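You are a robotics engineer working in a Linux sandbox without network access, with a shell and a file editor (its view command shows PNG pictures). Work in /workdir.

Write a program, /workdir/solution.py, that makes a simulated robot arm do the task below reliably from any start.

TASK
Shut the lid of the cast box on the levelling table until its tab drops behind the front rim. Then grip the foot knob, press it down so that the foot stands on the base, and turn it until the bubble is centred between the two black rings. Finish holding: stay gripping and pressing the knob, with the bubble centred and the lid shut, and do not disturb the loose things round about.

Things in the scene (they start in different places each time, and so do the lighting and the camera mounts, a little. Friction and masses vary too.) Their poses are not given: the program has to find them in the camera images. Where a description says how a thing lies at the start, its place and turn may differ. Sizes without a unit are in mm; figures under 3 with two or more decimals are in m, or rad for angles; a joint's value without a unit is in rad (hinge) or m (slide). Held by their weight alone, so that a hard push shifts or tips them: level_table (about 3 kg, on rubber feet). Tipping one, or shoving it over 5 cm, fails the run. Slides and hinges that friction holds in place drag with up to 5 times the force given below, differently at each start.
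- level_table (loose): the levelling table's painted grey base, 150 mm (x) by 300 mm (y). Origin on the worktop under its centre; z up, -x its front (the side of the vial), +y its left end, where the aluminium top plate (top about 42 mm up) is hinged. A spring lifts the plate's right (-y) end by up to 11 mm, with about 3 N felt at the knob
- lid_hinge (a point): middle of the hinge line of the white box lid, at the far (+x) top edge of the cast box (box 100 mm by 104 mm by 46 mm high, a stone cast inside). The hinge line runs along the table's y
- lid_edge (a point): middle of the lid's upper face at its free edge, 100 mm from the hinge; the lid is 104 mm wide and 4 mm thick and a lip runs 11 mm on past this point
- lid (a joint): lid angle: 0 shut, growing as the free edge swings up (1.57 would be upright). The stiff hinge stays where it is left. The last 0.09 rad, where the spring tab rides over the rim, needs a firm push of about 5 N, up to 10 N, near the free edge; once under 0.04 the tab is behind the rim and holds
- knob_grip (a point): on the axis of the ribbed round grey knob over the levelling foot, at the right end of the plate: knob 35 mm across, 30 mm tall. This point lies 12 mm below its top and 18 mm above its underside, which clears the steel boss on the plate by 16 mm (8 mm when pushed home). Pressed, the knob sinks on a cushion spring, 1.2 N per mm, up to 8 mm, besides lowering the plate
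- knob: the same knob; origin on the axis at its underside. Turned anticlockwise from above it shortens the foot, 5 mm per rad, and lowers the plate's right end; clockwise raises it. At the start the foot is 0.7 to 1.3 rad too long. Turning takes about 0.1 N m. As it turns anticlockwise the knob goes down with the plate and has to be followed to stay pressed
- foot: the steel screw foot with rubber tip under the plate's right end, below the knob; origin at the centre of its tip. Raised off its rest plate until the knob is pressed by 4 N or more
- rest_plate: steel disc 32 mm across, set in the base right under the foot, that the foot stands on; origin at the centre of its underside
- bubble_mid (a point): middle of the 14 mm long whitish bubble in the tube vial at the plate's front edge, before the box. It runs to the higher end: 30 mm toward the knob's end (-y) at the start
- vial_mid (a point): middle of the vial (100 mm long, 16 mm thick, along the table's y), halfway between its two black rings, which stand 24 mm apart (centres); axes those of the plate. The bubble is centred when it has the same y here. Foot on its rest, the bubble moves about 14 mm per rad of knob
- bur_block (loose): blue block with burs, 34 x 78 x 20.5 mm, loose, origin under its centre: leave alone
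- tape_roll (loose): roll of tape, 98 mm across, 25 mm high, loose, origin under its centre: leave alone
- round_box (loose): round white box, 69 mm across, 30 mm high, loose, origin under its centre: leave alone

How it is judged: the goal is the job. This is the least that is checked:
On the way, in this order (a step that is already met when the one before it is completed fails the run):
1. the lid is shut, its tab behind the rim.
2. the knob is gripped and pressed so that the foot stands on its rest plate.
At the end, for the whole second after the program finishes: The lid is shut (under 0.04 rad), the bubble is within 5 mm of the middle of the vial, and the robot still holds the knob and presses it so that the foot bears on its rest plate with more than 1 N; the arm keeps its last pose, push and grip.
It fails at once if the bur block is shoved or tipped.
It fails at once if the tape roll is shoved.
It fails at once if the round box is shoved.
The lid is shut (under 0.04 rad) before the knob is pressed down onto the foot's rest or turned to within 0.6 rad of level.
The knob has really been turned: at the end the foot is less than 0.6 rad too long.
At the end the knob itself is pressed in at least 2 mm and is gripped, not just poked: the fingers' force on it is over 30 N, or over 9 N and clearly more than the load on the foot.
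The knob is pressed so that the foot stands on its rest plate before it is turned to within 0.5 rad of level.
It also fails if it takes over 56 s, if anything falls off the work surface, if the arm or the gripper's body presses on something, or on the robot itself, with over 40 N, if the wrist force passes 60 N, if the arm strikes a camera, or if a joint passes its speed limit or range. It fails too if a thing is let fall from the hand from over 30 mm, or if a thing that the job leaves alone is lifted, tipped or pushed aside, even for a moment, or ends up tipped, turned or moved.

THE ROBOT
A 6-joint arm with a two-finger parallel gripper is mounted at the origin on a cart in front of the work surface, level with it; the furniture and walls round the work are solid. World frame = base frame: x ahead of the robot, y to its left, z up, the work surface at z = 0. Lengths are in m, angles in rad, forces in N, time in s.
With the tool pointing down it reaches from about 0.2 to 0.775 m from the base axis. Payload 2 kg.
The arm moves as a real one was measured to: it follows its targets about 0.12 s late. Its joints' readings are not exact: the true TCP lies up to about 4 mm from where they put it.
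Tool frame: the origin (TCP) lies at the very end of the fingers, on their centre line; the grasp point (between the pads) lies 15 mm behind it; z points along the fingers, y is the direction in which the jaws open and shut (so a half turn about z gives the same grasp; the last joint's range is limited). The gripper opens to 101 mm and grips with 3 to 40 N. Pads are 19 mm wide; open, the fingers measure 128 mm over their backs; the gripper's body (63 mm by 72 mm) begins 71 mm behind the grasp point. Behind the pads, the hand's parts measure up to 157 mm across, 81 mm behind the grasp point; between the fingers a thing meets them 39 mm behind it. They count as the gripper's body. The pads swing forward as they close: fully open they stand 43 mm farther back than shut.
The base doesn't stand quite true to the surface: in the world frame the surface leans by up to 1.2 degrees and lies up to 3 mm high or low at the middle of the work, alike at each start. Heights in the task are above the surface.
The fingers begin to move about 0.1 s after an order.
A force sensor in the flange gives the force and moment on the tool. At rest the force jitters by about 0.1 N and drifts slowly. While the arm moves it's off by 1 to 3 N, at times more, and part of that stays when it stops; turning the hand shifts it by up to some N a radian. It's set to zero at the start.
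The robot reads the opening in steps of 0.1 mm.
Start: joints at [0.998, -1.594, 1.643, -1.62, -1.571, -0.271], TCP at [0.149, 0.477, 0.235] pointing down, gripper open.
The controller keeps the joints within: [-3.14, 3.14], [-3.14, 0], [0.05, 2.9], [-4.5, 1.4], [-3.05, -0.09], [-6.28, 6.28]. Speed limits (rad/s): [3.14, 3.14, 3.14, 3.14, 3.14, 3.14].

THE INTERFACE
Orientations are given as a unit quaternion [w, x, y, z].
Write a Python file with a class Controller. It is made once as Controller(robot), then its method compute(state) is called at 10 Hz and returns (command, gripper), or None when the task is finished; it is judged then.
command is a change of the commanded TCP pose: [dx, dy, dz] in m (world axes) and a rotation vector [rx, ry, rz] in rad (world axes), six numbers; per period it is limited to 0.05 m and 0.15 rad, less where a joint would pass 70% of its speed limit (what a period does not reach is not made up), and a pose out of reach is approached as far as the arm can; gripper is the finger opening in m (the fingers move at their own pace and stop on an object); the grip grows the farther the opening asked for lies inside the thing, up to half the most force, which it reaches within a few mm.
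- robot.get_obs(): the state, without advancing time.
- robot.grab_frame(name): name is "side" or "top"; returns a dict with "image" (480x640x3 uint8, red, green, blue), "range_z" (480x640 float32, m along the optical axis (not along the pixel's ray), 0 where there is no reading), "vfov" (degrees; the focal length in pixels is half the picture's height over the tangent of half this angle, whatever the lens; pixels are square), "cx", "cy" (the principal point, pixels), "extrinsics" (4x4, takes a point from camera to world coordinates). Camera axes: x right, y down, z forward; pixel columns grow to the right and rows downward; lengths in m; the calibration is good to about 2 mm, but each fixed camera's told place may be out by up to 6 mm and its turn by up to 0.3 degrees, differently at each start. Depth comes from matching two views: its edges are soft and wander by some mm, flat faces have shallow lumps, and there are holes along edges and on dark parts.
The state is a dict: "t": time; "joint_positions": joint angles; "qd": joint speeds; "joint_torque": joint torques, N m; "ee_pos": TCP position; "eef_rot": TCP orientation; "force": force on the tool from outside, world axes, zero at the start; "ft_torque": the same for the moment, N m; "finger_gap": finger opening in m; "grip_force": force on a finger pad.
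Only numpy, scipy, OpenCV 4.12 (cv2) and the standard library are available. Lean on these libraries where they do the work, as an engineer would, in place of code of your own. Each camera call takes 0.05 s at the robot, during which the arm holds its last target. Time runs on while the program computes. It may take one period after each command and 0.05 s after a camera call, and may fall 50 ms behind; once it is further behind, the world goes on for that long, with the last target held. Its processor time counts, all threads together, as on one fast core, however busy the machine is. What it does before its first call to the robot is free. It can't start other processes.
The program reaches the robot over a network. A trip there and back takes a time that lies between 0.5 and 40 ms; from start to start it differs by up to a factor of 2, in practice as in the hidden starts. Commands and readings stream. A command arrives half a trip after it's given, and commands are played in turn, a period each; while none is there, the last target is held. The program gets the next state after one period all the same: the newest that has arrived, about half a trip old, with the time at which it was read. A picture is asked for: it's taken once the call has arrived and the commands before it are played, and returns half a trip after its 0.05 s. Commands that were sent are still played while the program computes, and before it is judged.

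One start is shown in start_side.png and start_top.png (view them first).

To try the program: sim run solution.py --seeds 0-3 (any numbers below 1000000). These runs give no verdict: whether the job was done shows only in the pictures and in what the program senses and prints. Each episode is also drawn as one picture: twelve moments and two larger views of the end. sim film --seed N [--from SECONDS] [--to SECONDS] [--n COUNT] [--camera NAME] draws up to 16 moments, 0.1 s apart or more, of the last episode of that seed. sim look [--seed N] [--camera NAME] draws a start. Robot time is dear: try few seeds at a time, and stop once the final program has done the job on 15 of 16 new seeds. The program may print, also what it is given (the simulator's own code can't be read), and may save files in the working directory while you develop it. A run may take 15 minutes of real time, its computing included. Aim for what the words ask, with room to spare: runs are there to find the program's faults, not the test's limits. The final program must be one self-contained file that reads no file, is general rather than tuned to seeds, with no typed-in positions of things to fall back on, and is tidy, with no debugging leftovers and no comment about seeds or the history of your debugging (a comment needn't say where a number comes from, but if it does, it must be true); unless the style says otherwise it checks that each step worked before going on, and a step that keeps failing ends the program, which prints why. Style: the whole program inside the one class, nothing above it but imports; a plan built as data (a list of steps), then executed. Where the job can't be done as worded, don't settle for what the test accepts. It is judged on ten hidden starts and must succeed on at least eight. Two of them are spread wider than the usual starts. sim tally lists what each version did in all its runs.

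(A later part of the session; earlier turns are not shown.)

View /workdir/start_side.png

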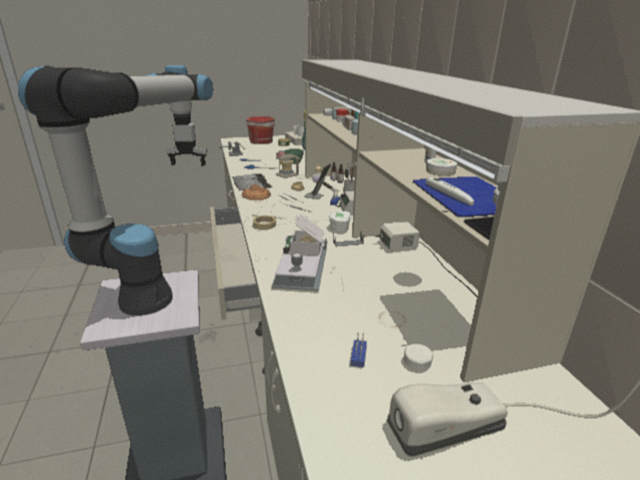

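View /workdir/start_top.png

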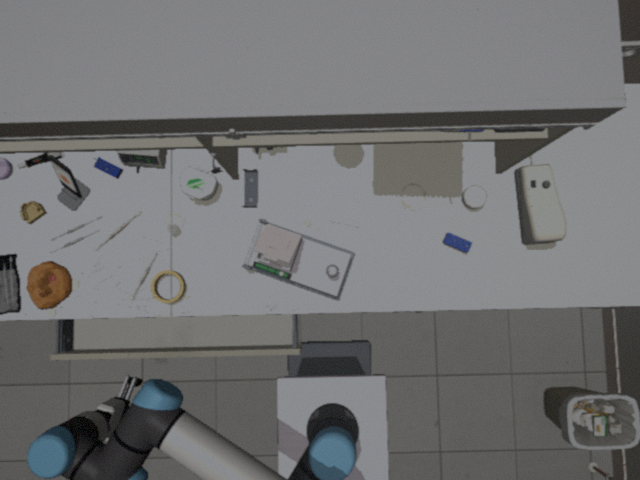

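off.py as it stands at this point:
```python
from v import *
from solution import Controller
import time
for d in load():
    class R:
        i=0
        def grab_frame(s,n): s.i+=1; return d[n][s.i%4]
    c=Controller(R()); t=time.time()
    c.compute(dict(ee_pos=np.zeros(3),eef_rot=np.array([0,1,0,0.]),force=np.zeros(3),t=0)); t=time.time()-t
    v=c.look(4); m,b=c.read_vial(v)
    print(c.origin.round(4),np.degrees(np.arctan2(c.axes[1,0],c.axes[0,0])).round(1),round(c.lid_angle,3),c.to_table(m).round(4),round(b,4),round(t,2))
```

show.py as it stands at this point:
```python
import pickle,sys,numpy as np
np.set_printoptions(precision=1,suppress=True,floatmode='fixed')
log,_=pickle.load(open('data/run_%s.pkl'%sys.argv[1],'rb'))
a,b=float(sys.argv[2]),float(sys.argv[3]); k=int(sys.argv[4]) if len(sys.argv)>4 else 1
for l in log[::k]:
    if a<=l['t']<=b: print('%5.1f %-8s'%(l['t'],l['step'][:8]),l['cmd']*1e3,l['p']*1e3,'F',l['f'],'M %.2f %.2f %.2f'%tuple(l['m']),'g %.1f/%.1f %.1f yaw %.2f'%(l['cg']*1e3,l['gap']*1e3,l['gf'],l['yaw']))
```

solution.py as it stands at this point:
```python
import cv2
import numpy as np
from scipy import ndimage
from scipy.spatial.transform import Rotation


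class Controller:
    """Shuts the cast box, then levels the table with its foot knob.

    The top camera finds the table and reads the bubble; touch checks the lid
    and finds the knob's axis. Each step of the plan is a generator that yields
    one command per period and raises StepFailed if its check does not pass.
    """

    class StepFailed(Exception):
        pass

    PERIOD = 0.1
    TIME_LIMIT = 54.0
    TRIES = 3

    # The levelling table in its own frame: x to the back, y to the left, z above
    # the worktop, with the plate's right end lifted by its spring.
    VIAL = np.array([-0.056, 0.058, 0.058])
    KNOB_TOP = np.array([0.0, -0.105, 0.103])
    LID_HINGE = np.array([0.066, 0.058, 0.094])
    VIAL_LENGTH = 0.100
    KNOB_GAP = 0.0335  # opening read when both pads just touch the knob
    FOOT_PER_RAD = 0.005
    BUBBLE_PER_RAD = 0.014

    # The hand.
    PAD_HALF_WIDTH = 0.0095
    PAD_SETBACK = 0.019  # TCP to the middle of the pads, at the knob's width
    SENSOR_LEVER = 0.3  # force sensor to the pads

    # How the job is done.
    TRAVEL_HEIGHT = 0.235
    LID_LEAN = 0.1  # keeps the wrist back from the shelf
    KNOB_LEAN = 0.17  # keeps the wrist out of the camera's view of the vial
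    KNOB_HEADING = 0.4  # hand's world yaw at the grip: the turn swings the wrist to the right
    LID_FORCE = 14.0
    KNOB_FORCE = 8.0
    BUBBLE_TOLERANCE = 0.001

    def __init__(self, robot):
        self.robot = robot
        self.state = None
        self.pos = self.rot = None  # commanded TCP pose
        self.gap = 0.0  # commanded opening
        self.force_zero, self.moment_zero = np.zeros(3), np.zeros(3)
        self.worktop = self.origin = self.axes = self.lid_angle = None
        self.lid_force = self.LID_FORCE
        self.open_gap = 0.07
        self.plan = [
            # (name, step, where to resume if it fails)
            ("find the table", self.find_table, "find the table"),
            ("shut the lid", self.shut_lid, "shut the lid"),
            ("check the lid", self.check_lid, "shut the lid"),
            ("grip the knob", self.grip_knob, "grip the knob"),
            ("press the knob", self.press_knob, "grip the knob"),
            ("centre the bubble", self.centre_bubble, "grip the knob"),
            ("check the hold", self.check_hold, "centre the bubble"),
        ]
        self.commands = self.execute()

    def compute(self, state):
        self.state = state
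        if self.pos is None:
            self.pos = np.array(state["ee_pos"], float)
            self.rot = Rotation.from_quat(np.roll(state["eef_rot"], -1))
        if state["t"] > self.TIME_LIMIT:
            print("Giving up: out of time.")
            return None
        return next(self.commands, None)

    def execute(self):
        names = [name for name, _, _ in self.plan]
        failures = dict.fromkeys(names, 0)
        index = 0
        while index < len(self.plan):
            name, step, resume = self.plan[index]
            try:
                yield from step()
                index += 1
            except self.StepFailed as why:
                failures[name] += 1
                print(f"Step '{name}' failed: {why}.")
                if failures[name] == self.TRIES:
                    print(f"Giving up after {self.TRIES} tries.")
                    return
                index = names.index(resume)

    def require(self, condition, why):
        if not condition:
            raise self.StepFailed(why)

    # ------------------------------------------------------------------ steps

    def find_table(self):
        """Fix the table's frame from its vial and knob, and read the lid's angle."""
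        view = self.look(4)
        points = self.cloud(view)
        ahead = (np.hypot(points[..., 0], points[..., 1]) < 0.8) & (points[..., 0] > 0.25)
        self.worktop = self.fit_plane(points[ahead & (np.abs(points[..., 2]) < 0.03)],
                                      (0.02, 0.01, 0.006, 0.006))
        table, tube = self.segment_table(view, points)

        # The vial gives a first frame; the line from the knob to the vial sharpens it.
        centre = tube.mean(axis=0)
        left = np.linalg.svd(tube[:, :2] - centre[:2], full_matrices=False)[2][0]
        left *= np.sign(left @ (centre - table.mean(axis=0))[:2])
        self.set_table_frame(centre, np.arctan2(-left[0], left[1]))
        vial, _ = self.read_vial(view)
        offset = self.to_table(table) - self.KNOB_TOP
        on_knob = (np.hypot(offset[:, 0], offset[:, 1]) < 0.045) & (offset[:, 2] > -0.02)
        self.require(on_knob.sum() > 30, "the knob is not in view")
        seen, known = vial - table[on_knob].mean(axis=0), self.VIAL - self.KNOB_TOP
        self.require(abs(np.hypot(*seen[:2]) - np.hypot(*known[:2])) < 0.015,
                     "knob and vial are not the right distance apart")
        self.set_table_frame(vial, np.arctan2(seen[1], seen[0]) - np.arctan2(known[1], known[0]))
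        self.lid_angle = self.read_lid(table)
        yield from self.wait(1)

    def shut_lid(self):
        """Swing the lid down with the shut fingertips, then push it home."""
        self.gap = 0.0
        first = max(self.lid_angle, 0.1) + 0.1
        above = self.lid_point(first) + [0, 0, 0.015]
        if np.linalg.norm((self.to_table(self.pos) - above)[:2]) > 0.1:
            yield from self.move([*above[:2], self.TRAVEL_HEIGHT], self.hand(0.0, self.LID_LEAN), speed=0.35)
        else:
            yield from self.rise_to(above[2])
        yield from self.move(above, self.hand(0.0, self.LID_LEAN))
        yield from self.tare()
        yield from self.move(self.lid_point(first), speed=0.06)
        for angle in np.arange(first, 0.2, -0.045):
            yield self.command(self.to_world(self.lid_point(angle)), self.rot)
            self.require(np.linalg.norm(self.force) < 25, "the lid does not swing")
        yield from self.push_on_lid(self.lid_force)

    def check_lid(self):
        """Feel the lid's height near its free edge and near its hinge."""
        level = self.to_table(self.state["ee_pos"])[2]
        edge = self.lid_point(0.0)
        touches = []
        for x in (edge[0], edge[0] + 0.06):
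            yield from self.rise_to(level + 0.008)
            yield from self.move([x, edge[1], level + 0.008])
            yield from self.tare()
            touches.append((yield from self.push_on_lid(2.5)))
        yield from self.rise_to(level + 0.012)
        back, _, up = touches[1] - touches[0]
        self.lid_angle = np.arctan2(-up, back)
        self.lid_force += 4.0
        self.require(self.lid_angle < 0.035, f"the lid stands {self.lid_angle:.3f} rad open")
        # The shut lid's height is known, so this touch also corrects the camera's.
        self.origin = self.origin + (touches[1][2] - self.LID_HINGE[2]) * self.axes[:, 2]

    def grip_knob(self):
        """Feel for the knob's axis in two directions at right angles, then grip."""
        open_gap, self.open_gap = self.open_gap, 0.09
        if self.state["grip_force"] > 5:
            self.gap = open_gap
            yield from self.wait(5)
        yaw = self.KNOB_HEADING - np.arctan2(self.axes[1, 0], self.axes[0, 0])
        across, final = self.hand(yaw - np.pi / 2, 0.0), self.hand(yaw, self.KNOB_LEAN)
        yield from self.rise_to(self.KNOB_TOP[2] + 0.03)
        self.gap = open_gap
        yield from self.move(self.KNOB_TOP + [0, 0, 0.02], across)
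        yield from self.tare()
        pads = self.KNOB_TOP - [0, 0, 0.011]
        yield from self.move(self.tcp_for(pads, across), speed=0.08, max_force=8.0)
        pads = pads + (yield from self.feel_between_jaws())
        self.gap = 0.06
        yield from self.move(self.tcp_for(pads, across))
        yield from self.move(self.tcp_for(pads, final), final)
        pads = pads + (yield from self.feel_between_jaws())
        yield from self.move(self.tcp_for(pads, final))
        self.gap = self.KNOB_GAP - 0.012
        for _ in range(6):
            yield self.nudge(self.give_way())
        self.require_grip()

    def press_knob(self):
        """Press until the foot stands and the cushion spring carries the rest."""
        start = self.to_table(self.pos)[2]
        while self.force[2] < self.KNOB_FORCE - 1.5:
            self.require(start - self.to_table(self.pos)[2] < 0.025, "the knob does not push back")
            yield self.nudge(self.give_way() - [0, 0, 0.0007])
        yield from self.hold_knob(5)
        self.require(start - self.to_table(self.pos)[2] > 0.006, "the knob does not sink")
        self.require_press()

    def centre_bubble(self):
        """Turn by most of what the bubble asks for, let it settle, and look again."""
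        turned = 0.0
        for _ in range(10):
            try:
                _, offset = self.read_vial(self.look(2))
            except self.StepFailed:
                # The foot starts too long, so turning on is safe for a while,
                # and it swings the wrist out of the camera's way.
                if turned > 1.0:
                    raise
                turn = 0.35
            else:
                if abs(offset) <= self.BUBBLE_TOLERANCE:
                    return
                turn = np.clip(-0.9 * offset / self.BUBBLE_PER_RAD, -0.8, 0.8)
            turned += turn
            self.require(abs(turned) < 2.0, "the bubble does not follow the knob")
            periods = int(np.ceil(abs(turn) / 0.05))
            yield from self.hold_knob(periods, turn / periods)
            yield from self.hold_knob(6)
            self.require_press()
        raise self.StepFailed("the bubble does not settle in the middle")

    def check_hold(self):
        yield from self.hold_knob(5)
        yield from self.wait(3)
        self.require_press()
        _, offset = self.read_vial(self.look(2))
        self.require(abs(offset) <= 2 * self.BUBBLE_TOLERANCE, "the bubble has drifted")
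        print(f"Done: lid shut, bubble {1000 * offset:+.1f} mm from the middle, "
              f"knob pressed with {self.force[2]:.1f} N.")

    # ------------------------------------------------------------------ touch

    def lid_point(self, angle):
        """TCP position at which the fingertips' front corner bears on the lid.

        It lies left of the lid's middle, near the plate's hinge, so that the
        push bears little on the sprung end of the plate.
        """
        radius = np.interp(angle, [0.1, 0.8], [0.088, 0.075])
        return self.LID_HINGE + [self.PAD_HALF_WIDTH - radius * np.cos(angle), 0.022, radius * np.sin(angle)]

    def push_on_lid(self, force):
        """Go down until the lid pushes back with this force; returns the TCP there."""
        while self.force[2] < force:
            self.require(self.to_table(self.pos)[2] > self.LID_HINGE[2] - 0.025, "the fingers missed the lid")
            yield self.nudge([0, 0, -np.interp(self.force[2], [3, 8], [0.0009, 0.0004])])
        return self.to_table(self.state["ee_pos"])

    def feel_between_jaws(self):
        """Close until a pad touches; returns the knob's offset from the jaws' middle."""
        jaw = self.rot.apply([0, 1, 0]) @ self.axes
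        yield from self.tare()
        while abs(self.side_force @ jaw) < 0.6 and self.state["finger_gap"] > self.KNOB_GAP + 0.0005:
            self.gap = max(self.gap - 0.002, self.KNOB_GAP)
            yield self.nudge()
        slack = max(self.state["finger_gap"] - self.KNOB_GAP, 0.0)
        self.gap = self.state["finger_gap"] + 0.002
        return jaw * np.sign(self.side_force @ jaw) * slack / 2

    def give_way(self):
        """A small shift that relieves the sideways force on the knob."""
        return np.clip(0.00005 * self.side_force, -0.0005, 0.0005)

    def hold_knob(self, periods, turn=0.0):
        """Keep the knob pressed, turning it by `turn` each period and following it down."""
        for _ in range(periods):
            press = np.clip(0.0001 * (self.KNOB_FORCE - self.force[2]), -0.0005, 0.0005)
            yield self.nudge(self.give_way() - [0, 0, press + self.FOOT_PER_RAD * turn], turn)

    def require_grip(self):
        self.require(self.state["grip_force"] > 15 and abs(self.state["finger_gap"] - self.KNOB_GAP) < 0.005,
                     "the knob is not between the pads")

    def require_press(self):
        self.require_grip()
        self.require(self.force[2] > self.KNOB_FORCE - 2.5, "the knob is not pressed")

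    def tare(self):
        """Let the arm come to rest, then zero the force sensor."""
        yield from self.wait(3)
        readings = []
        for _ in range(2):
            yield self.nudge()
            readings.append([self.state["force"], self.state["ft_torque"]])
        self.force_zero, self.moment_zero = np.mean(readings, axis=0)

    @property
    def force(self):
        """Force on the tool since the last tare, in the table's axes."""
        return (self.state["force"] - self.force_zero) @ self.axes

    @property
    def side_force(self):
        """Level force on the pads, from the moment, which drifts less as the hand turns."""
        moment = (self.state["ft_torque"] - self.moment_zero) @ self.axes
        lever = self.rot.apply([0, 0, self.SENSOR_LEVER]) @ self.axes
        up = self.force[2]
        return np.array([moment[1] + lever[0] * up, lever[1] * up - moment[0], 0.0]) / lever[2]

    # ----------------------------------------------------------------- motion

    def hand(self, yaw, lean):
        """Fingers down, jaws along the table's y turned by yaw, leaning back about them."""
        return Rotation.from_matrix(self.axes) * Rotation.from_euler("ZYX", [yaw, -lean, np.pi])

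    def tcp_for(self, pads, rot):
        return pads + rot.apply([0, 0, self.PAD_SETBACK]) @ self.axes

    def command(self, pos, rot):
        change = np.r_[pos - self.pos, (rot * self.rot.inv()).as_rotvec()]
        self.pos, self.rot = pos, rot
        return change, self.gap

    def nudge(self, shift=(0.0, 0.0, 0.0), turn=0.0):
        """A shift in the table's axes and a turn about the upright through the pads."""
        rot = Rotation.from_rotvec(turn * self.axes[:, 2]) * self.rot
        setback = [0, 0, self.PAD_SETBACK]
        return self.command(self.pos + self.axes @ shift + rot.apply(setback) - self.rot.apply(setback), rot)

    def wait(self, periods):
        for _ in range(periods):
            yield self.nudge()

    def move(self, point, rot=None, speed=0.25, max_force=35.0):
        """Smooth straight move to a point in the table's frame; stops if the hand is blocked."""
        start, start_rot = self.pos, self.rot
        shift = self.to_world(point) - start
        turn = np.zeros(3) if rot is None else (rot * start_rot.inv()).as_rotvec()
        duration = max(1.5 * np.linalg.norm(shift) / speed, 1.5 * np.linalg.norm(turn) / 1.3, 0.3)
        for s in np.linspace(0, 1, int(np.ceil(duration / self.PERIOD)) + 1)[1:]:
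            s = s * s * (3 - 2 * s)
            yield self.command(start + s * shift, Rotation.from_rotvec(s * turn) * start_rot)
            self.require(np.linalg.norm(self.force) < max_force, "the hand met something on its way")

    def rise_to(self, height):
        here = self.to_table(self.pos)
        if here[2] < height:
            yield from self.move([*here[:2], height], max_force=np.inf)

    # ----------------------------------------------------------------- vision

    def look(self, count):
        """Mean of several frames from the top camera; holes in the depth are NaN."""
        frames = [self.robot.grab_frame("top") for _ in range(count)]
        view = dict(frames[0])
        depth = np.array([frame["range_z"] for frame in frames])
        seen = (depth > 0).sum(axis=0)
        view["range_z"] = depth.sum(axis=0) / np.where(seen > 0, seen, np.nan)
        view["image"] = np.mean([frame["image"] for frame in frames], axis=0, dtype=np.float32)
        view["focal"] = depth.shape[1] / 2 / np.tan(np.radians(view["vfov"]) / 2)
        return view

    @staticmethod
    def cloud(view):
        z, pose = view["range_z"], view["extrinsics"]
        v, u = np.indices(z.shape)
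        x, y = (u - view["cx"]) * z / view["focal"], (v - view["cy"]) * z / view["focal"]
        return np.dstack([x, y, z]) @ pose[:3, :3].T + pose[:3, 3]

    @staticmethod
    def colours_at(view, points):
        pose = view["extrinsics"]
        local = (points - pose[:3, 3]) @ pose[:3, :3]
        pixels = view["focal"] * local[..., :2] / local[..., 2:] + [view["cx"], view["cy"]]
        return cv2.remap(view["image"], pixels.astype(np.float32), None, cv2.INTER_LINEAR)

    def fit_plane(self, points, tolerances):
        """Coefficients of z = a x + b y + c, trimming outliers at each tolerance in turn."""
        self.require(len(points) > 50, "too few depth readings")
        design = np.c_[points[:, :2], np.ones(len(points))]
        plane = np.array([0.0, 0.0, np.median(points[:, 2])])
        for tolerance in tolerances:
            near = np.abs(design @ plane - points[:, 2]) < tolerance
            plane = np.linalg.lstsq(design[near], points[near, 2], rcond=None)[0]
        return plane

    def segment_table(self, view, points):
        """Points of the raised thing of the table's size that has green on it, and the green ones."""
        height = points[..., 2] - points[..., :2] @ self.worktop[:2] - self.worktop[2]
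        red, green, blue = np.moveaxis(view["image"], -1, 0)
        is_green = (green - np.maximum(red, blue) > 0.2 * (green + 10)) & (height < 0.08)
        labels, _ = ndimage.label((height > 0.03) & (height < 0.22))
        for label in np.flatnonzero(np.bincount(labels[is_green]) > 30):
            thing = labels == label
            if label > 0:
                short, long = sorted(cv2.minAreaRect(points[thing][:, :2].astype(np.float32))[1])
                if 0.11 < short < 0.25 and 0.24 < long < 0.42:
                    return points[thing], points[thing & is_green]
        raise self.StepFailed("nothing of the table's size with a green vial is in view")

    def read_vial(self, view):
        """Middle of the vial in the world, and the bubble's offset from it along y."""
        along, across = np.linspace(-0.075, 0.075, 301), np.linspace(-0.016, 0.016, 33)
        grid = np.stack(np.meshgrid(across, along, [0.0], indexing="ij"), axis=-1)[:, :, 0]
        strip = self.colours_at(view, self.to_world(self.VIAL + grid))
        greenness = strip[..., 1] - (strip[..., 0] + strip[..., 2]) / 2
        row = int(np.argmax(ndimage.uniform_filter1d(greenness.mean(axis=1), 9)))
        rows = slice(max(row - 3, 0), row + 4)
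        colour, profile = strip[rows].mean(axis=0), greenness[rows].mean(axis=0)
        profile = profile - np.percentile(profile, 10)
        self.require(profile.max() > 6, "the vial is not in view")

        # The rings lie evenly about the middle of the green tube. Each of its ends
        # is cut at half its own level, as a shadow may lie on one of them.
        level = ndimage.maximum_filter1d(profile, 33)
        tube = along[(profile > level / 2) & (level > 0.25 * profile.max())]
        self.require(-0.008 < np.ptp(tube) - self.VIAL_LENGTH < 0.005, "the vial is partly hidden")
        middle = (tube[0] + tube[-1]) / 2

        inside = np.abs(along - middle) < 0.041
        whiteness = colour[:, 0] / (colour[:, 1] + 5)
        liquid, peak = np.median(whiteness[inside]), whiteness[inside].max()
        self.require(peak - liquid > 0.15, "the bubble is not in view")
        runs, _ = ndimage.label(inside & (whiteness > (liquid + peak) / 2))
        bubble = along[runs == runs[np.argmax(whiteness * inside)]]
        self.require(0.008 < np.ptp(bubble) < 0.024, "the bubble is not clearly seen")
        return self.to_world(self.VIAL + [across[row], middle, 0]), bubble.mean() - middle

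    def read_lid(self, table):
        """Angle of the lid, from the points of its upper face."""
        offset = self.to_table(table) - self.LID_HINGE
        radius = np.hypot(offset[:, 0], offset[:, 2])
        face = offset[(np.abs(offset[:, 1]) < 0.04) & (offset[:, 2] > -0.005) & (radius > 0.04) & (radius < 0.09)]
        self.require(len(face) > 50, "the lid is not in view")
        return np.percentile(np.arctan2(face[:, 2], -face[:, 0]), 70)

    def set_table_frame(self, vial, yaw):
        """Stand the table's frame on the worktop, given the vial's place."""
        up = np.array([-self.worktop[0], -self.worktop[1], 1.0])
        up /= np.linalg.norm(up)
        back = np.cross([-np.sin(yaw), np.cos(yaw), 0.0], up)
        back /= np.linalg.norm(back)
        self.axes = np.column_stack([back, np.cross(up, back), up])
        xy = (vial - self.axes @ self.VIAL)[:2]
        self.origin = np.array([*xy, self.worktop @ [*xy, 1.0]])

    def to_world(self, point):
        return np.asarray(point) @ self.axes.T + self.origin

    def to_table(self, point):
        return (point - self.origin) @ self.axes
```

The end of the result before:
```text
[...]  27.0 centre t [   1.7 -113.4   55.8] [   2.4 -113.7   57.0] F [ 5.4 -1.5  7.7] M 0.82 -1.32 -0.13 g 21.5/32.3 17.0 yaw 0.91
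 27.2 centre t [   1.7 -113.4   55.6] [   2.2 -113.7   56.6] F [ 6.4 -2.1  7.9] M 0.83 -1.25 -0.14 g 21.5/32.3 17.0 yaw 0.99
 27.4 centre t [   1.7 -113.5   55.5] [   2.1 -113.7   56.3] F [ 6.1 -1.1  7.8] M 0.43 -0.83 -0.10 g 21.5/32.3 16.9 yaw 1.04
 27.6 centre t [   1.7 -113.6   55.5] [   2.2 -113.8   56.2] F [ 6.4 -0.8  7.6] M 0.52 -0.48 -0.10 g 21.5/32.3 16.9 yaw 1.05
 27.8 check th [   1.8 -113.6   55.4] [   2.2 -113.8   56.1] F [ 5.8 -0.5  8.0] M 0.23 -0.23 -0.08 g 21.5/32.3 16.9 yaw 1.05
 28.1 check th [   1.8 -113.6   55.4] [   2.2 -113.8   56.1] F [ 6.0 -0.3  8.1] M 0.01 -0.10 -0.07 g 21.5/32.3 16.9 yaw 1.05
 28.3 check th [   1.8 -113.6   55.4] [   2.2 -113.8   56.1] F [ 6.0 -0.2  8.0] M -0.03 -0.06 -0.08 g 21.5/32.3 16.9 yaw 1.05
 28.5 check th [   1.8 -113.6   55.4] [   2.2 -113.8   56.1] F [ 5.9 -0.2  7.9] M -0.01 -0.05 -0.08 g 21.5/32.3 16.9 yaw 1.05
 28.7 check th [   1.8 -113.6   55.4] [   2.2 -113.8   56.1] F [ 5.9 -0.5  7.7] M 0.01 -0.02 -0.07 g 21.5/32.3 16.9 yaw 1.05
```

```bash
cd /workdir; python - <<'E'
s=open('solution.py').read()
def rep(a,b):
    global s
    assert s.count(a)==1,a
    s=s.replace(a,b)
rep('''        table, tube = self.segment_table(view, points)

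        # The vial gives a first frame; the line from the knob to the vial sharpens it.
        centre = tube.mean(axis=0)
        left = np.linalg.svd(tube[:, :2] - centre[:2], full_matrices=False)[2][0]
        left *= np.sign(left @ (centre - table.mean(axis=0))[:2])
        self.set_table_frame(centre, np.arctan2(-left[0], left[1]))
        vial, _ = self.read_vial(view)
        offset = self.to_table(table) - self.KNOB_TOP
''','''        height = points[..., 2] - points[..., :2] @ self.worktop[:2] - self.worktop[2]
        tube = self.find_tube(view, points, height)
        tall = points[(height > 0.07) & (height < 0.22)]

        # The vial, with the box behind it, gives a first frame; the line from the
        # knob to the vial sharpens it.
        centre = tube.mean(axis=0)
        back = np.linalg.svd(tube[:, :2] - centre[:2], full_matrices=False)[2][1]
        around = (tall - centre)[:, :2]
        back *= np.sign(back @ around[np.linalg.norm(around, axis=1) < 0.1].sum(axis=0))
        self.set_table_frame(centre, np.arctan2(back[1], back[0]))
        vial, _ = self.read_vial(view)
        offset = self.to_table(tall) - self.KNOB_TOP
''')
rep("vial - table[on_knob]","vial - tall[on_knob]")
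rep("self.read_lid(table)","self.read_lid(tall)")
rep('''    def read_lid(self, table):
        """Angle of the lid, from the points of its upper face."""
        offset = self.to_table(table)''','''    def read_lid(self, points):
        """Angle of the lid from the points on its upper face, erring on the open side."""
        offset = self.to_table(points)''')
a=s.index("    def segment_table"); b=s.index("    def read_vial")
s=s[:a]+'''    def find_tube(self, view, points, height):
        """Points of the green patch that has the vial's height and shape."""
        red, green, blue = np.moveaxis(view["image"], -1, 0)
        is_green = ((green - np.maximum(red, blue) > 0.15 * (green + 10))
                    & (np.abs(height - self.VIAL[2]) < 0.02))
        labels, _ = ndimage.label(ndimage.binary_dilation(is_green, iterations=4))  # bridges the bubble
        for label in np.flatnonzero(np.bincount(labels[is_green]) > 30):
            patch = points[is_green & (labels == label)]
            width, length = sorted(cv2.minAreaRect(patch[:, :2].astype(np.float32))[1])
            if width < 0.03 and abs(length - self.VIAL_LENGTH) < 0.015:
                return patch
        raise self.StepFailed("no green vial is in view")

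'''+s[b:]
rep("LID_LEAN = 0.1 ","LID_LEAN = 0.15 ")
rep('''        for angle in np.arange(first, 0.2, -0.045):
            yield self.command(self.to_world(self.lid_point(angle)), self.rot)
''','''        for angle in np.arange(first, 0.2, -0.045):
            if angle < 0.4 and self.force[2] > 5:
                break
            yield self.command(self.to_world(self.lid_point(angle)), self.rot)
''')
rep("above = self.lid_point(first) + [0, 0, 0.015]","above = self.lid_point(first) + 0.015 * np.array([np.sin(first), 0, np.cos(first)])")
rep("yield from self.push_on_lid(self.lid_force)","yield from self.push_on_lid(self.LID_FORCE + 4.0 * self.failures[\"check the lid\"])")
rep("        self.lid_force += 4.0\n","")
rep("        self.lid_force = self.LID_FORCE\n        self.open_gap = 0.07\n","")
rep("        self.commands = self.execute()","        self.failures = {name: 0 for name, _, _ in self.plan}\n        self.commands = self.execute()")
rep("        failures = dict.fromkeys(names, 0)\n","")
rep("                failures[name] += 1","                self.failures[name] += 1")
rep("if failures[name] ==","if self.failures[name] ==")
rep("open_gap, self.open_gap = self.open_gap, 0.09","open_gap = 0.09 if self.failures[\"grip the knob\"] else 0.074")
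rep("        self.gap = 0.06\n","        self.gap = open_gap\n")
rep('self.state["grip_force"] > 15','self.state["grip_force"] > 12')
open('solution.py','w').write(s)
E
python off.py
cat > fault.py <<'E'

_Dev = Controller
class Controller(_Dev):
    n=0
    def push_on_lid(s,f):
        if s.cur=='shut the lid' and not s.failures['check the lid']:
            while s.to_table(s.pos)[2]>s.LID_HINGE[2]+0.011: yield s.nudge([0,0,-.001])
            yield from s.wait(3); return
        return (yield from super().push_on_lid(f))
    def grip_knob(s):
        if not s.failures['grip the knob']: s.origin=s.origin+np.array([0.024,0.006,0])
        elif s.n==0: s.origin=s.origin-np.array([0.011,0,0]); s.n=1
        yield from super().grip_knob()
        s.origin=s.origin-np.array([0.013,0.006,0]); s.n=2
    def read_vial(s,v):
        if s.n in(2,3): s.n+=1; raise s.StepFailed('fake hidden')
        return super().read_vial(v)
E
cat solution.py devtail.py fault.py > devf.py; sim run devf.py --seeds 0
```

```text
[0.4815 0.0374 0.0031] 3.3 0.913 [-0.056   0.0582  0.058 ] -0.03 0.03
[ 0.5365  0.097  -0.0023] 21.0 0.713 [-0.056  0.058  0.058] -0.03 0.03
[0.5842 0.0136 0.0024] -22.3 0.755 [-0.056  0.058  0.058] -0.0305 0.03
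[ 0.5782 -0.051  -0.0043] -19.7 0.818 [-0.056  0.058  0.058] -0.03 0.03
[ 0.5682 -0.0606 -0.    ] 17.0 0.8 [-0.056  0.058  0.058] -0.0302 0.03
[ 0.4829  0.0429 -0.0058] -19.5 0.707 [-0.056   0.0577  0.058 ] -0.0302 0.03
seed 0: ran (39.39 s)
  peaks (forces smoothed over 0.04 s; joint_speed as a share of its limit): {'wrist_N': 24.79, 'joint_speed': 0.41}
  printed:
    Step 'check the lid' failed: the lid stands 0.091 rad open.
    Done: lid shut, bubble -0.3 mm from the middle, knob pressed with 7.9 N.
    b-30.5 | lid0 0.76 | lid -0.001 dz -0.1 | grip @31s [ -7.1  -0.2 -11. ] | press@33s [ -8.   -1.3 -23.4] | b-3.5 | b-0.0 | b-0.3 | 
    turn 0.93 Fz range [6.9 8.6] side [-0.   0.1 -0. ] grip 19.8
    TAG 24142263 t 37.925 origin [0.595 0.014 0.002] yaw -22.0
seed 0 drawn, picture: /workdir/pics/film_11_0.png
1 run
```

```bash
cd /workdir; python show.py 24142263 22 31 1| cut -c1-140
```

```text
 22.0 grip the [ 26.9  61.4 132.8] [ 27.6  65.4 120.3] F [-0.7  0.4  0.8] M -0.11 0.01 0.01 g 74.0/-0.0 0.0 yaw -0.00
 22.1 grip the [ 25.2  50.5 132.1] [ 27.7  65.2 129.4] F [-0.4  0.3  1.3] M -0.14 0.18 0.01 g 74.0/-0.0 0.0 yaw -0.00
 22.2 grip the [ 22.5  34.2 131.2] [ 27.1  62.1 132.3] F [-0.7  1.4 -0.4] M 0.01 0.44 0.03 g 74.0/8.2 0.0 yaw -0.02
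 22.3 grip the [ 19.3  14.2 130.0] [ 25.6  53.6 132.2] F [0.2 1.6 0.3] M 0.10 0.42 0.02 g 74.0/20.9 0.0 yaw -0.06
 22.4 grip the [ 15.7  -8.2 128.7] [ 23.4  39.4 131.4] F [-1.2  0.7  0.2] M 0.04 0.31 0.02 g 74.0/33.6 0.0 yaw -0.12
 22.5 grip the [ 11.9 -31.4 127.3] [ 20.5  20.9 130.4] F [-0.4 -0.6  0.5] M 0.19 0.18 0.01 g 74.0/46.2 0.0 yaw -0.21
 22.6 grip the [  8.3 -53.8 126.0] [ 17.1  -0.4 129.1] F [-1.9 -1.5  0.6] M 0.20 -0.02 0.00 g 74.0/59.0 0.0 yaw -0.30
 22.7 grip the [  5.0 -73.9 124.8] [ 13.5 -23.1 127.8] F [-0.5 -2.0  0.2] M 0.38 -0.21 -0.00 g 74.0/71.7 0.0 yaw -0.41
 22.8 grip the [  2.4 -90.2 123.9] [  9.9 -45.5 126.5] F [-1.4 -2.7 -1.0] M 0.47 -0.33 0.01 g 74.0/74.0 0.0 yaw -0.51
 22.9 grip the [   0.6 -101.0  123.2] [  6.6 -66.2 125.3] F [-1.5 -3.8 -0.5] M 0.56 -0.64 -0.00 g 74.0/74.0 0.0 yaw -0.60
 23.0 grip the [  -0.0 -105.0  123.0] [  3.7 -83.6 124.3] F [-2.4 -5.8 -0.4] M 0.63 -0.88 -0.01 g 74.0/74.0 0.0 yaw -0.68
 23.1 grip the [  -0.0 -105.0  123.0] [  1.6 -96.2 123.6] F [-2.5 -5.2 -0.8] M 0.63 -1.02 0.00 g 74.0/74.0 0.0 yaw -0.74
 23.2 grip the [  -0.0 -105.0  123.0] [   0.5 -102.7  123.2] F [-3.5 -5.4 -0.9] M 0.51 -0.94 0.01 g 74.0/74.0 0.0 yaw -0.77
 23.3 grip the [  -0.0 -105.0  123.0] [   0.1 -104.6  123.1] F [-2.2 -4.8 -0.8] M 0.61 -0.68 0.01 g 74.0/74.0 0.0 yaw -0.78
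 23.4 grip the [  -0.0 -105.0  123.0] [   0.0 -104.9  123.0] F [-2.1 -4.8 -0.9] M 0.62 -0.62 0.01 g 74.0/74.0 0.0 yaw -0.78
 23.5 grip the [  -0.0 -105.0  123.0] [   0.0 -105.0  123.0] F [-2.0 -4.7 -1.0] M 0.63 -0.59 0.01 g 74.0/74.0 0.0 yaw -0.78
 23.6 grip the [   0.0 -105.0  121.6] [   0.0 -105.0  123.0] F [-0.1  0.1  0.0] M 0.01 -0.02 -0.00 g 74.0/74.0 0.0 yaw -0.78
 23.7 grip the [  -0.0 -105.0  117.8] [   0.0 -105.0  122.9] F [-0.1 -0.3  0.5] M -0.00 -0.02 -0.00 g 74.0/74.0 0.0 yaw -0.78
 23.8 grip the [   0.0 -105.0  112.2] [   0.0 -105.0  121.9] F [ 0.2 -0.2  0.2] M 0.03 -0.03 -0.01 g 74.0/74.0 0.0 yaw -0.78
 23.9 grip the [  -0.0 -105.0  105.4] [   0.1 -105.0  118.9] F [ 0.1 -0.2 -0.0] M -0.00 -0.06 -0.00 g 74.0/74.0 0.0 yaw -0.78
 24.0 grip the [   0.0 -105.0   98.0] [   0.1 -105.0  114.0] F [-0.1 -1.2  0.1] M 0.01 -0.11 -0.01 g 74.0/74.0 0.0 yaw -0.78
 24.1 grip the [   0.0 -105.0   90.6] [   0.1 -105.0  107.8] F [ 0.2 -0.3  0.4] M 0.06 -0.03 -0.01 g 74.0/74.0 0.0 yaw -0.78
 24.2 grip the [   0.0 -105.0   83.8] [   0.0 -105.0  100.7] F [ 0.4 -0.8  0.5] M 0.06 -0.09 -0.01 g 74.0/74.0 0.0 yaw -0.78
 24.3 grip the [   0.0 -105.0   78.2] [   0.0 -105.0   93.4] F [ 0.3 -1.0 -0.0] M 0.02 -0.10 -0.00 g 74.0/74.0 0.0 yaw -0.78
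 24.4 grip the [   0.0 -105.0   74.4] [   0.0 -105.0   86.4] F [-0.1 -1.0  0.2] M 0.03 -0.08 -0.00 g 74.0/74.0 0.0 yaw -0.78
 24.5 grip the [   0.0 -105.0   73.0] [   0.0 -105.1   80.5] F [-0.7 -2.0  1.8] M -0.45 -1.36 0.02 g 74.0/74.0 1.0 yaw -0.78
 24.6 grip the [   0.0 -105.0   73.0] [   0.1 -105.2   76.3] F [-0.0 -1.5  2.2] M -0.06 -1.61 0.04 g 74.0/74.0 0.9 yaw -0.78
 24.7 grip the [   0.0 -105.0   73.0] [   0.1 -105.2   74.0] F [-0.9 -2.4  3.0] M -0.43 -2.27 0.04 g 74.0/74.1 1.5 yaw -0.78
 24.8 grip the [   0.0 -105.0   73.0] [   0.1 -105.3   73.4] F [-1.4 -2.0  4.0] M -0.93 -2.45 0.04 g 74.0/74.1 1.8 yaw -0.78
 24.9 grip the [   0.0 -105.0   73.0] [   0.2 -105.3   73.3] F [-1.3 -2.6  4.0] M -1.08 -2.51 0.03 g 74.0/74.1 1.8 yaw -0.78
 25.0 grip the [   0.0 -105.0   73.0] [   0.2 -105.3   73.3] F [-1.6 -2.5  4.0] M -1.11 -2.51 0.03 g 74.0/74.1 1.8 yaw -0.78
 25.1 grip the [   0.0 -105.0   73.0] [   0.2 -105.3   73.3] F [ 0.1 -0.2  0.0] M -0.01 0.01 0.00 g 72.0/74.1 1.8 yaw -0.78
 25.2 grip the [   0.0 -105.0   73.0] [   0.2 -105.3   73.3] F [0.1 0.2 0.0] M -0.02 -0.02 0.00 g 70.0/74.1 1.8 yaw -0.78
 25.3 grip the [  -3.5 -108.6   73.0] [   0.0 -105.4   73.3] F [-1.1 -0.7  1.1] M -1.61 -0.92 -0.02 g 74.0/72.2 2.4 yaw -0.78
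 25.4 grip the [ -10.1 -115.2   73.0] [  -0.2 -105.7   73.3] F [0.0 0.0 2.0] M -1.02 -0.24 -0.02 g 74.0/70.2 2.8 yaw -0.78
 25.5 grip the [ -13.6 -118.7   73.0] [  -2.3 -107.6   73.4] F [ 3.6  4.5 -0.4] M 2.77 4.16 -0.03 g 74.0/74.0 1.6 yaw -0.78
 25.6 grip the [ -13.6 -118.7   73.0] [  -7.7 -112.8   73.2] F [ 2.3  1.7 -4.4] M 1.07 2.39 -0.04 g 74.0/74.0 0.0 yaw -0.78
 25.7 grip the [ -13.6 -118.7   73.0] [ -11.9 -117.0   73.0] F [ 1.2  1.2 -3.2] M 0.99 2.23 -0.04 g 74.0/74.0 0.0 yaw -0.78
 25.8 grip the [ -13.5 -118.6   73.0] [ -13.2 -118.4   73.1] F [ 1.4  1.9 -3.9] M 1.15 2.42 -0.04 g 74.0/74.0 0.0 yaw -0.77
 25.9 grip the [ -13.4 -118.5   73.0] [ -13.5 -118.6   73.0] F [ 2.0  2.5 -4.3] M 1.27 2.44 -0.04 g 74.0/74.0 0.0 yaw -0.74
 26.0 grip the [ -13.2 -118.3   73.0] [ -13.5 -118.6   73.0] F [ 2.1  2.9 -3.3] M 1.28 2.58 -0.04 g 74.0/74.0 0.0 yaw -0.69
 26.1 grip the [ -13.1 -118.2   73.1] [ -13.4 -118.5   73.0] F [ 2.9  2.9 -3.1] M 1.32 2.61 -0.05 g 74.0/74.0 0.0 yaw -0.63
 26.2 grip the [ -12.9 -118.0   73.1] [ -13.3 -118.4   73.1] F [ 2.5  2.8 -4.8] M 1.36 2.62 -0.04 g 74.0/74.0 0.0 yaw -0.54
 26.3 grip the [ -12.8 -117.9   73.1] [ -13.1 -118.2   73.1] F [ 3.3  4.7 -4.7] M 1.40 2.78 -0.05 g 74.0/74.0 0.0 yaw -0.45
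 26.4 grip the [ -12.6 -117.7   73.1] [ -13.0 -118.1   73.1] F [ 3.4  4.6 -3.5] M 1.26 2.84 -0.04 g 74.0/74.0 0.0 yaw -0.34
 26.5 grip the [ -12.4 -117.5   73.1] [ -12.8 -117.9   73.1] F [ 2.8  6.3 -3.0] M 1.19 2.98 -0.04 g 74.0/74.0 0.0 yaw -0.23
 26.6 grip the [ -12.2 -117.3   73.2] [ -12.7 -117.7   73.1] F [ 3.0  6.6 -3.4] M 1.23 3.02 -0.04 g 74.0/74.0 0.0 yaw -0.11
 26.7 grip the [ -12.1 -117.1   73.2] [ -12.5 -117.5   73.1] F [ 2.8  8.4 -3.6] M 1.16 3.20 -0.02 g 74.0/74.0 0.0 yaw 0.02
 26.8 grip the [ -11.9 -117.0   73.2] [ -12.3 -117.4   73.2] F [ 3.0  8.6 -3.0] M 1.12 3.26 -0.03 g 74.0/74.0 0.0 yaw 0.14
 26.9 grip the [ -11.8 -116.8   73.2] [ -12.2 -117.2   73.2] F [ 2.5  9.6 -3.4] M 1.08 3.34 -0.02 g 74.0/74.0 0.0 yaw 0.26
 27.0 grip the [ -11.6 -116.7   73.2] [ -12.0 -117.0   73.2] F [ 1.7 10.6 -2.4] M 0.86 3.36 -0.01 g 74.0/74.0 0.0 yaw 0.37
 27.1 grip the [ -11.5 -116.6   73.3] [ -11.8 -116.9   73.2] F [ 3.2 11.9 -3.2] M 0.98 3.45 -0.01 g 74.0/74.0 0.0 yaw 0.48
 27.2 grip the [ -11.4 -116.5   73.3] [ -11.7 -116.8   73.2] F [ 1.0 11.4 -2.7] M 0.74 3.40 0.01 g 74.0/74.0 0.0 yaw 0.57
 27.3 grip the [ -11.4 -116.5   73.3] [ -11.6 -116.7   73.2] F [ 1.9 12.1 -4.0] M 0.91 3.52 0.01 g 74.0/74.0 0.0 yaw 0.65
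 27.4 grip the [ -11.4 -116.4   73.3] [ -11.5 -116.6   73.3] F [ 1.2 13.0 -2.5] M 0.70 3.47 0.01 g 74.0/74.0 0.0 yaw 0.71
 27.5 grip the [ -11.4 -116.4   73.3] [ -11.4 -116.5   73.3] F [ 0.4 13.5 -2.4] M 0.59 3.38 0.03 g 74.0/74.0 0.0 yaw 0.76
 27.6 grip the [ -11.4 -116.4   73.3] [ -11.4 -116.5   73.3] F [ 0.1 13.2 -2.5] M 0.56 3.43 0.03 g 74.0/74.0 0.0 yaw 0.78
 27.7 grip the [ -11.4 -116.4   73.3] [ -11.4 -116.5   73.3] F [ 0.2 13.0 -2.9] M 0.62 3.44 0.02 g 74.0/74.0 0.0 yaw 0.79
 27.8 grip the [ -11.4 -116.4   73.3] [ -11.4 -116.4   73.3] F [ 0.0 13.0 -2.8] M 0.57 3.40 0.03 g 74.0/74.0 0.0 yaw 0.79
 27.9 grip the [ -11.4 -116.4   73.3] [ -11.4 -116.4   73.3] F [-0.2 12.8 -2.8] M 0.57 3.43 0.03 g 74.0/74.0 0.0 yaw 0.79
 28.0 grip the [ -11.4 -116.4   73.3] [ -11.4 -116.4   73.3] F [ 0.0  0.1 -0.0] M 0.01 -0.01 -0.00 g 72.0/74.0 0.0 yaw 0.79
 28.1 grip the [ -11.4 -116.4   73.3] [ -11.4 -116.4   73.3] F [0.2 0.1 0.1] M 0.01 -0.01 -0.00 g 70.0/74.0 0.0 yaw 0.79
 28.2 grip the [ -11.4 -116.4   73.3] [ -11.4 -116.4   73.3] F [ 0.0  0.1 -0.4] M 0.04 0.04 0.00 g 68.0/71.9 0.0 yaw 0.79
 28.3 grip the [ -11.4 -116.4   73.3] [ -11.4 -116.4   73.3] F [ 0.0  0.3 -0.1] M 0.02 -0.01 -0.00 g 66.0/70.1 0.0 yaw 0.79
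 28.4 grip the [ -11.4 -116.4   73.3] [ -11.4 -116.4   73.3] F [ 0.1  0.1 -0.1] M 0.01 0.02 -0.00 g 64.0/68.0 0.0 yaw 0.79
 28.5 grip the [ -11.4 -116.4   73.3] [ -11.4 -116.4   73.3] F [ 0.2 -0.1 -0.2] M 0.01 0.02 -0.00 g 62.0/66.0 0.0 yaw 0.79
 28.6 grip the [ -11.4 -116.4   73.3] [ -11.4 -116.4   73.3] F [ 0.4  0.3 -0.2] M 0.04 0.03 0.00 g 60.0/64.0 0.0 yaw 0.79
 28.7 grip the [ -11.4 -116.4   73.3] [ -11.4 -116.4   73.3] F [ 0.3  0.1 -0.2] M 0.04 0.03 -0.00 g 58.0/62.0 0.0 yaw 0.79
 28.8 grip the [ -11.4 -116.4   73.3] [ -11.4 -116.4   73.3] F [ 0.4  0.3 -0.2] M 0.03 0.03 -0.00 g 56.0/60.0 0.0 yaw 0.79
 28.9 grip the [ -11.4 -116.4   73.3] [ -11.4 -116.4   73.3] F [ 0.2  0.0 -0.1] M 0.02 0.01 -0.00 g 54.0/58.0 0.0 yaw 0.79
 29.0 grip the [ -11.4 -116.4   73.3] [ -11.4 -116.4   73.3] F [ 0.5  0.3 -0.2] M 0.02 0.03 -0.00 g 52.0/55.9 0.0 yaw 0.79
 29.1 grip the [ -11.4 -116.4   73.3] [ -11.4 -116.4   73.3] F [ 0.0  0.0 -0.1] M 0.03 -0.00 -0.00 g 50.0/54.1 0.0 yaw 0.79
 29.2 grip the [ -11.4 -116.4   73.3] [ -11.4 -116.4   73.3] F [ 0.3  0.0 -0.0] M 0.02 0.01 -0.00 g 48.0/52.0 0.0 yaw 0.79
 29.3 grip the [ -11.4 -116.4   73.3] [ -11.4 -116.4   73.3] F [ 0.4  0.3 -0.5] M 0.07 0.05 -0.00 g 46.0/50.0 0.0 yaw 0.79
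 29.4 grip the [ -11.4 -116.4   73.3] [ -11.4 -116.4   73.3] F [ 0.4  0.1 -0.2] M 0.05 0.03 -0.00 g 44.0/48.0 0.0 yaw 0.79
 29.5 grip the [ -11.4 -116.4   73.3] [ -11.4 -116.4   73.3] F [ 0.2  0.5 -0.1] M 0.03 -0.01 -0.01 g 42.0/46.0 0.0 yaw 0.79
 29.6 grip the [ -11.4 -116.4   73.3] [ -11.4 -116.4   73.3] F [ 0.4  0.1 -0.2] M 0.03 0.03 -0.00 g 40.0/44.0 0.0 yaw 0.79
 29.7 grip the [ -12.2 -115.7   73.3] [ -11.5 -116.4   73.2] F [-0.4  1.0 -0.3] M -0.95 0.81 0.05 g 44.1/42.1 0.6 yaw 0.79
 29.8 grip the [ -13.6 -114.2   73.3] [ -11.9 -116.0   73.0] F [-3.5  2.2  0.2] M -3.58 1.98 0.19 g 44.1/40.1 1.9 yaw 0.79
 29.9 grip the [ -14.4 -113.4   73.3] [ -12.0 -115.8   73.3] F [ 0.1  0.4 -0.3] M 0.09 -0.01 -0.00 g 44.1/44.0 0.0 yaw 0.79
 30.0 grip the [ -14.4 -113.4   73.3] [ -13.1 -114.7   73.3] F [ 0.4  0.2 -0.2] M 0.07 0.07 -0.00 g 21.5/44.1 0.0 yaw 0.79
 30.1 grip the [ -14.4 -113.4   73.3] [ -14.0 -113.8   73.3] F [ 0.7 -0.3  0.4] M -0.04 -0.04 -0.00 g 21.5/44.1 0.0 yaw 0.79
 30.2 grip the [ -14.4 -113.4   73.3] [ -14.3 -113.5   73.3] F [ 0.8  0.1 -0.1] M 0.08 0.03 -0.01 g 21.5/35.9 0.0 yaw 0.79
 30.3 grip the [ -14.5 -113.4   73.3] [ -14.5 -113.3   73.2] F [-0.8  0.7  0.7] M -1.36 0.29 0.05 g 21.5/32.1 20.0 yaw 0.79
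 30.4 grip the [ -14.5 -113.4   73.3] [ -14.5 -113.3   73.2] F [-0.7  0.8  0.8] M -1.32 0.31 0.05 g 21.5/32.1 20.0 yaw 0.79
 30.5 grip the [ -14.6 -113.4   73.3] [ -14.6 -113.3   73.3] F [-0.3  0.8  0.7] M -1.00 0.32 0.04 g 21.5/32.1 20.0 yaw 0.79
 30.6 press th [  -4.9 -102.9   72.5] [  -4.8 -102.8   73.2] F [0.1 0.6 1.0] M -0.68 0.24 0.04 g 21.5/32.1 20.0 yaw 0.79
 30.7 press th [  -4.9 -102.9   71.8] [  -4.9 -102.8   73.2] F [-0.0  0.8  1.0] M -0.52 0.21 0.03 g 21.5/32.1 20.0 yaw 0.79
 30.8 press th [  -4.9 -102.9   71.1] [  -4.9 -102.9   72.8] F [0.0 0.2 1.0] M -0.42 -0.23 0.01 g 21.5/32.1 20.0 yaw 0.79
 30.9 press th [  -4.9 -102.9   70.4] [  -4.9 -102.9   72.1] F [-0.0 -0.5  1.8] M -0.58 -0.79 -0.00 g 21.5/32.1 20.0 yaw 0.79
 31.0 press th [  -5.0 -103.0   69.7] [  -4.9 -103.0   71.5] F [-0.1 -1.2  2.0] M -0.67 -1.23 -0.01 g 21.5/32.1 20.0 yaw 0.79
```

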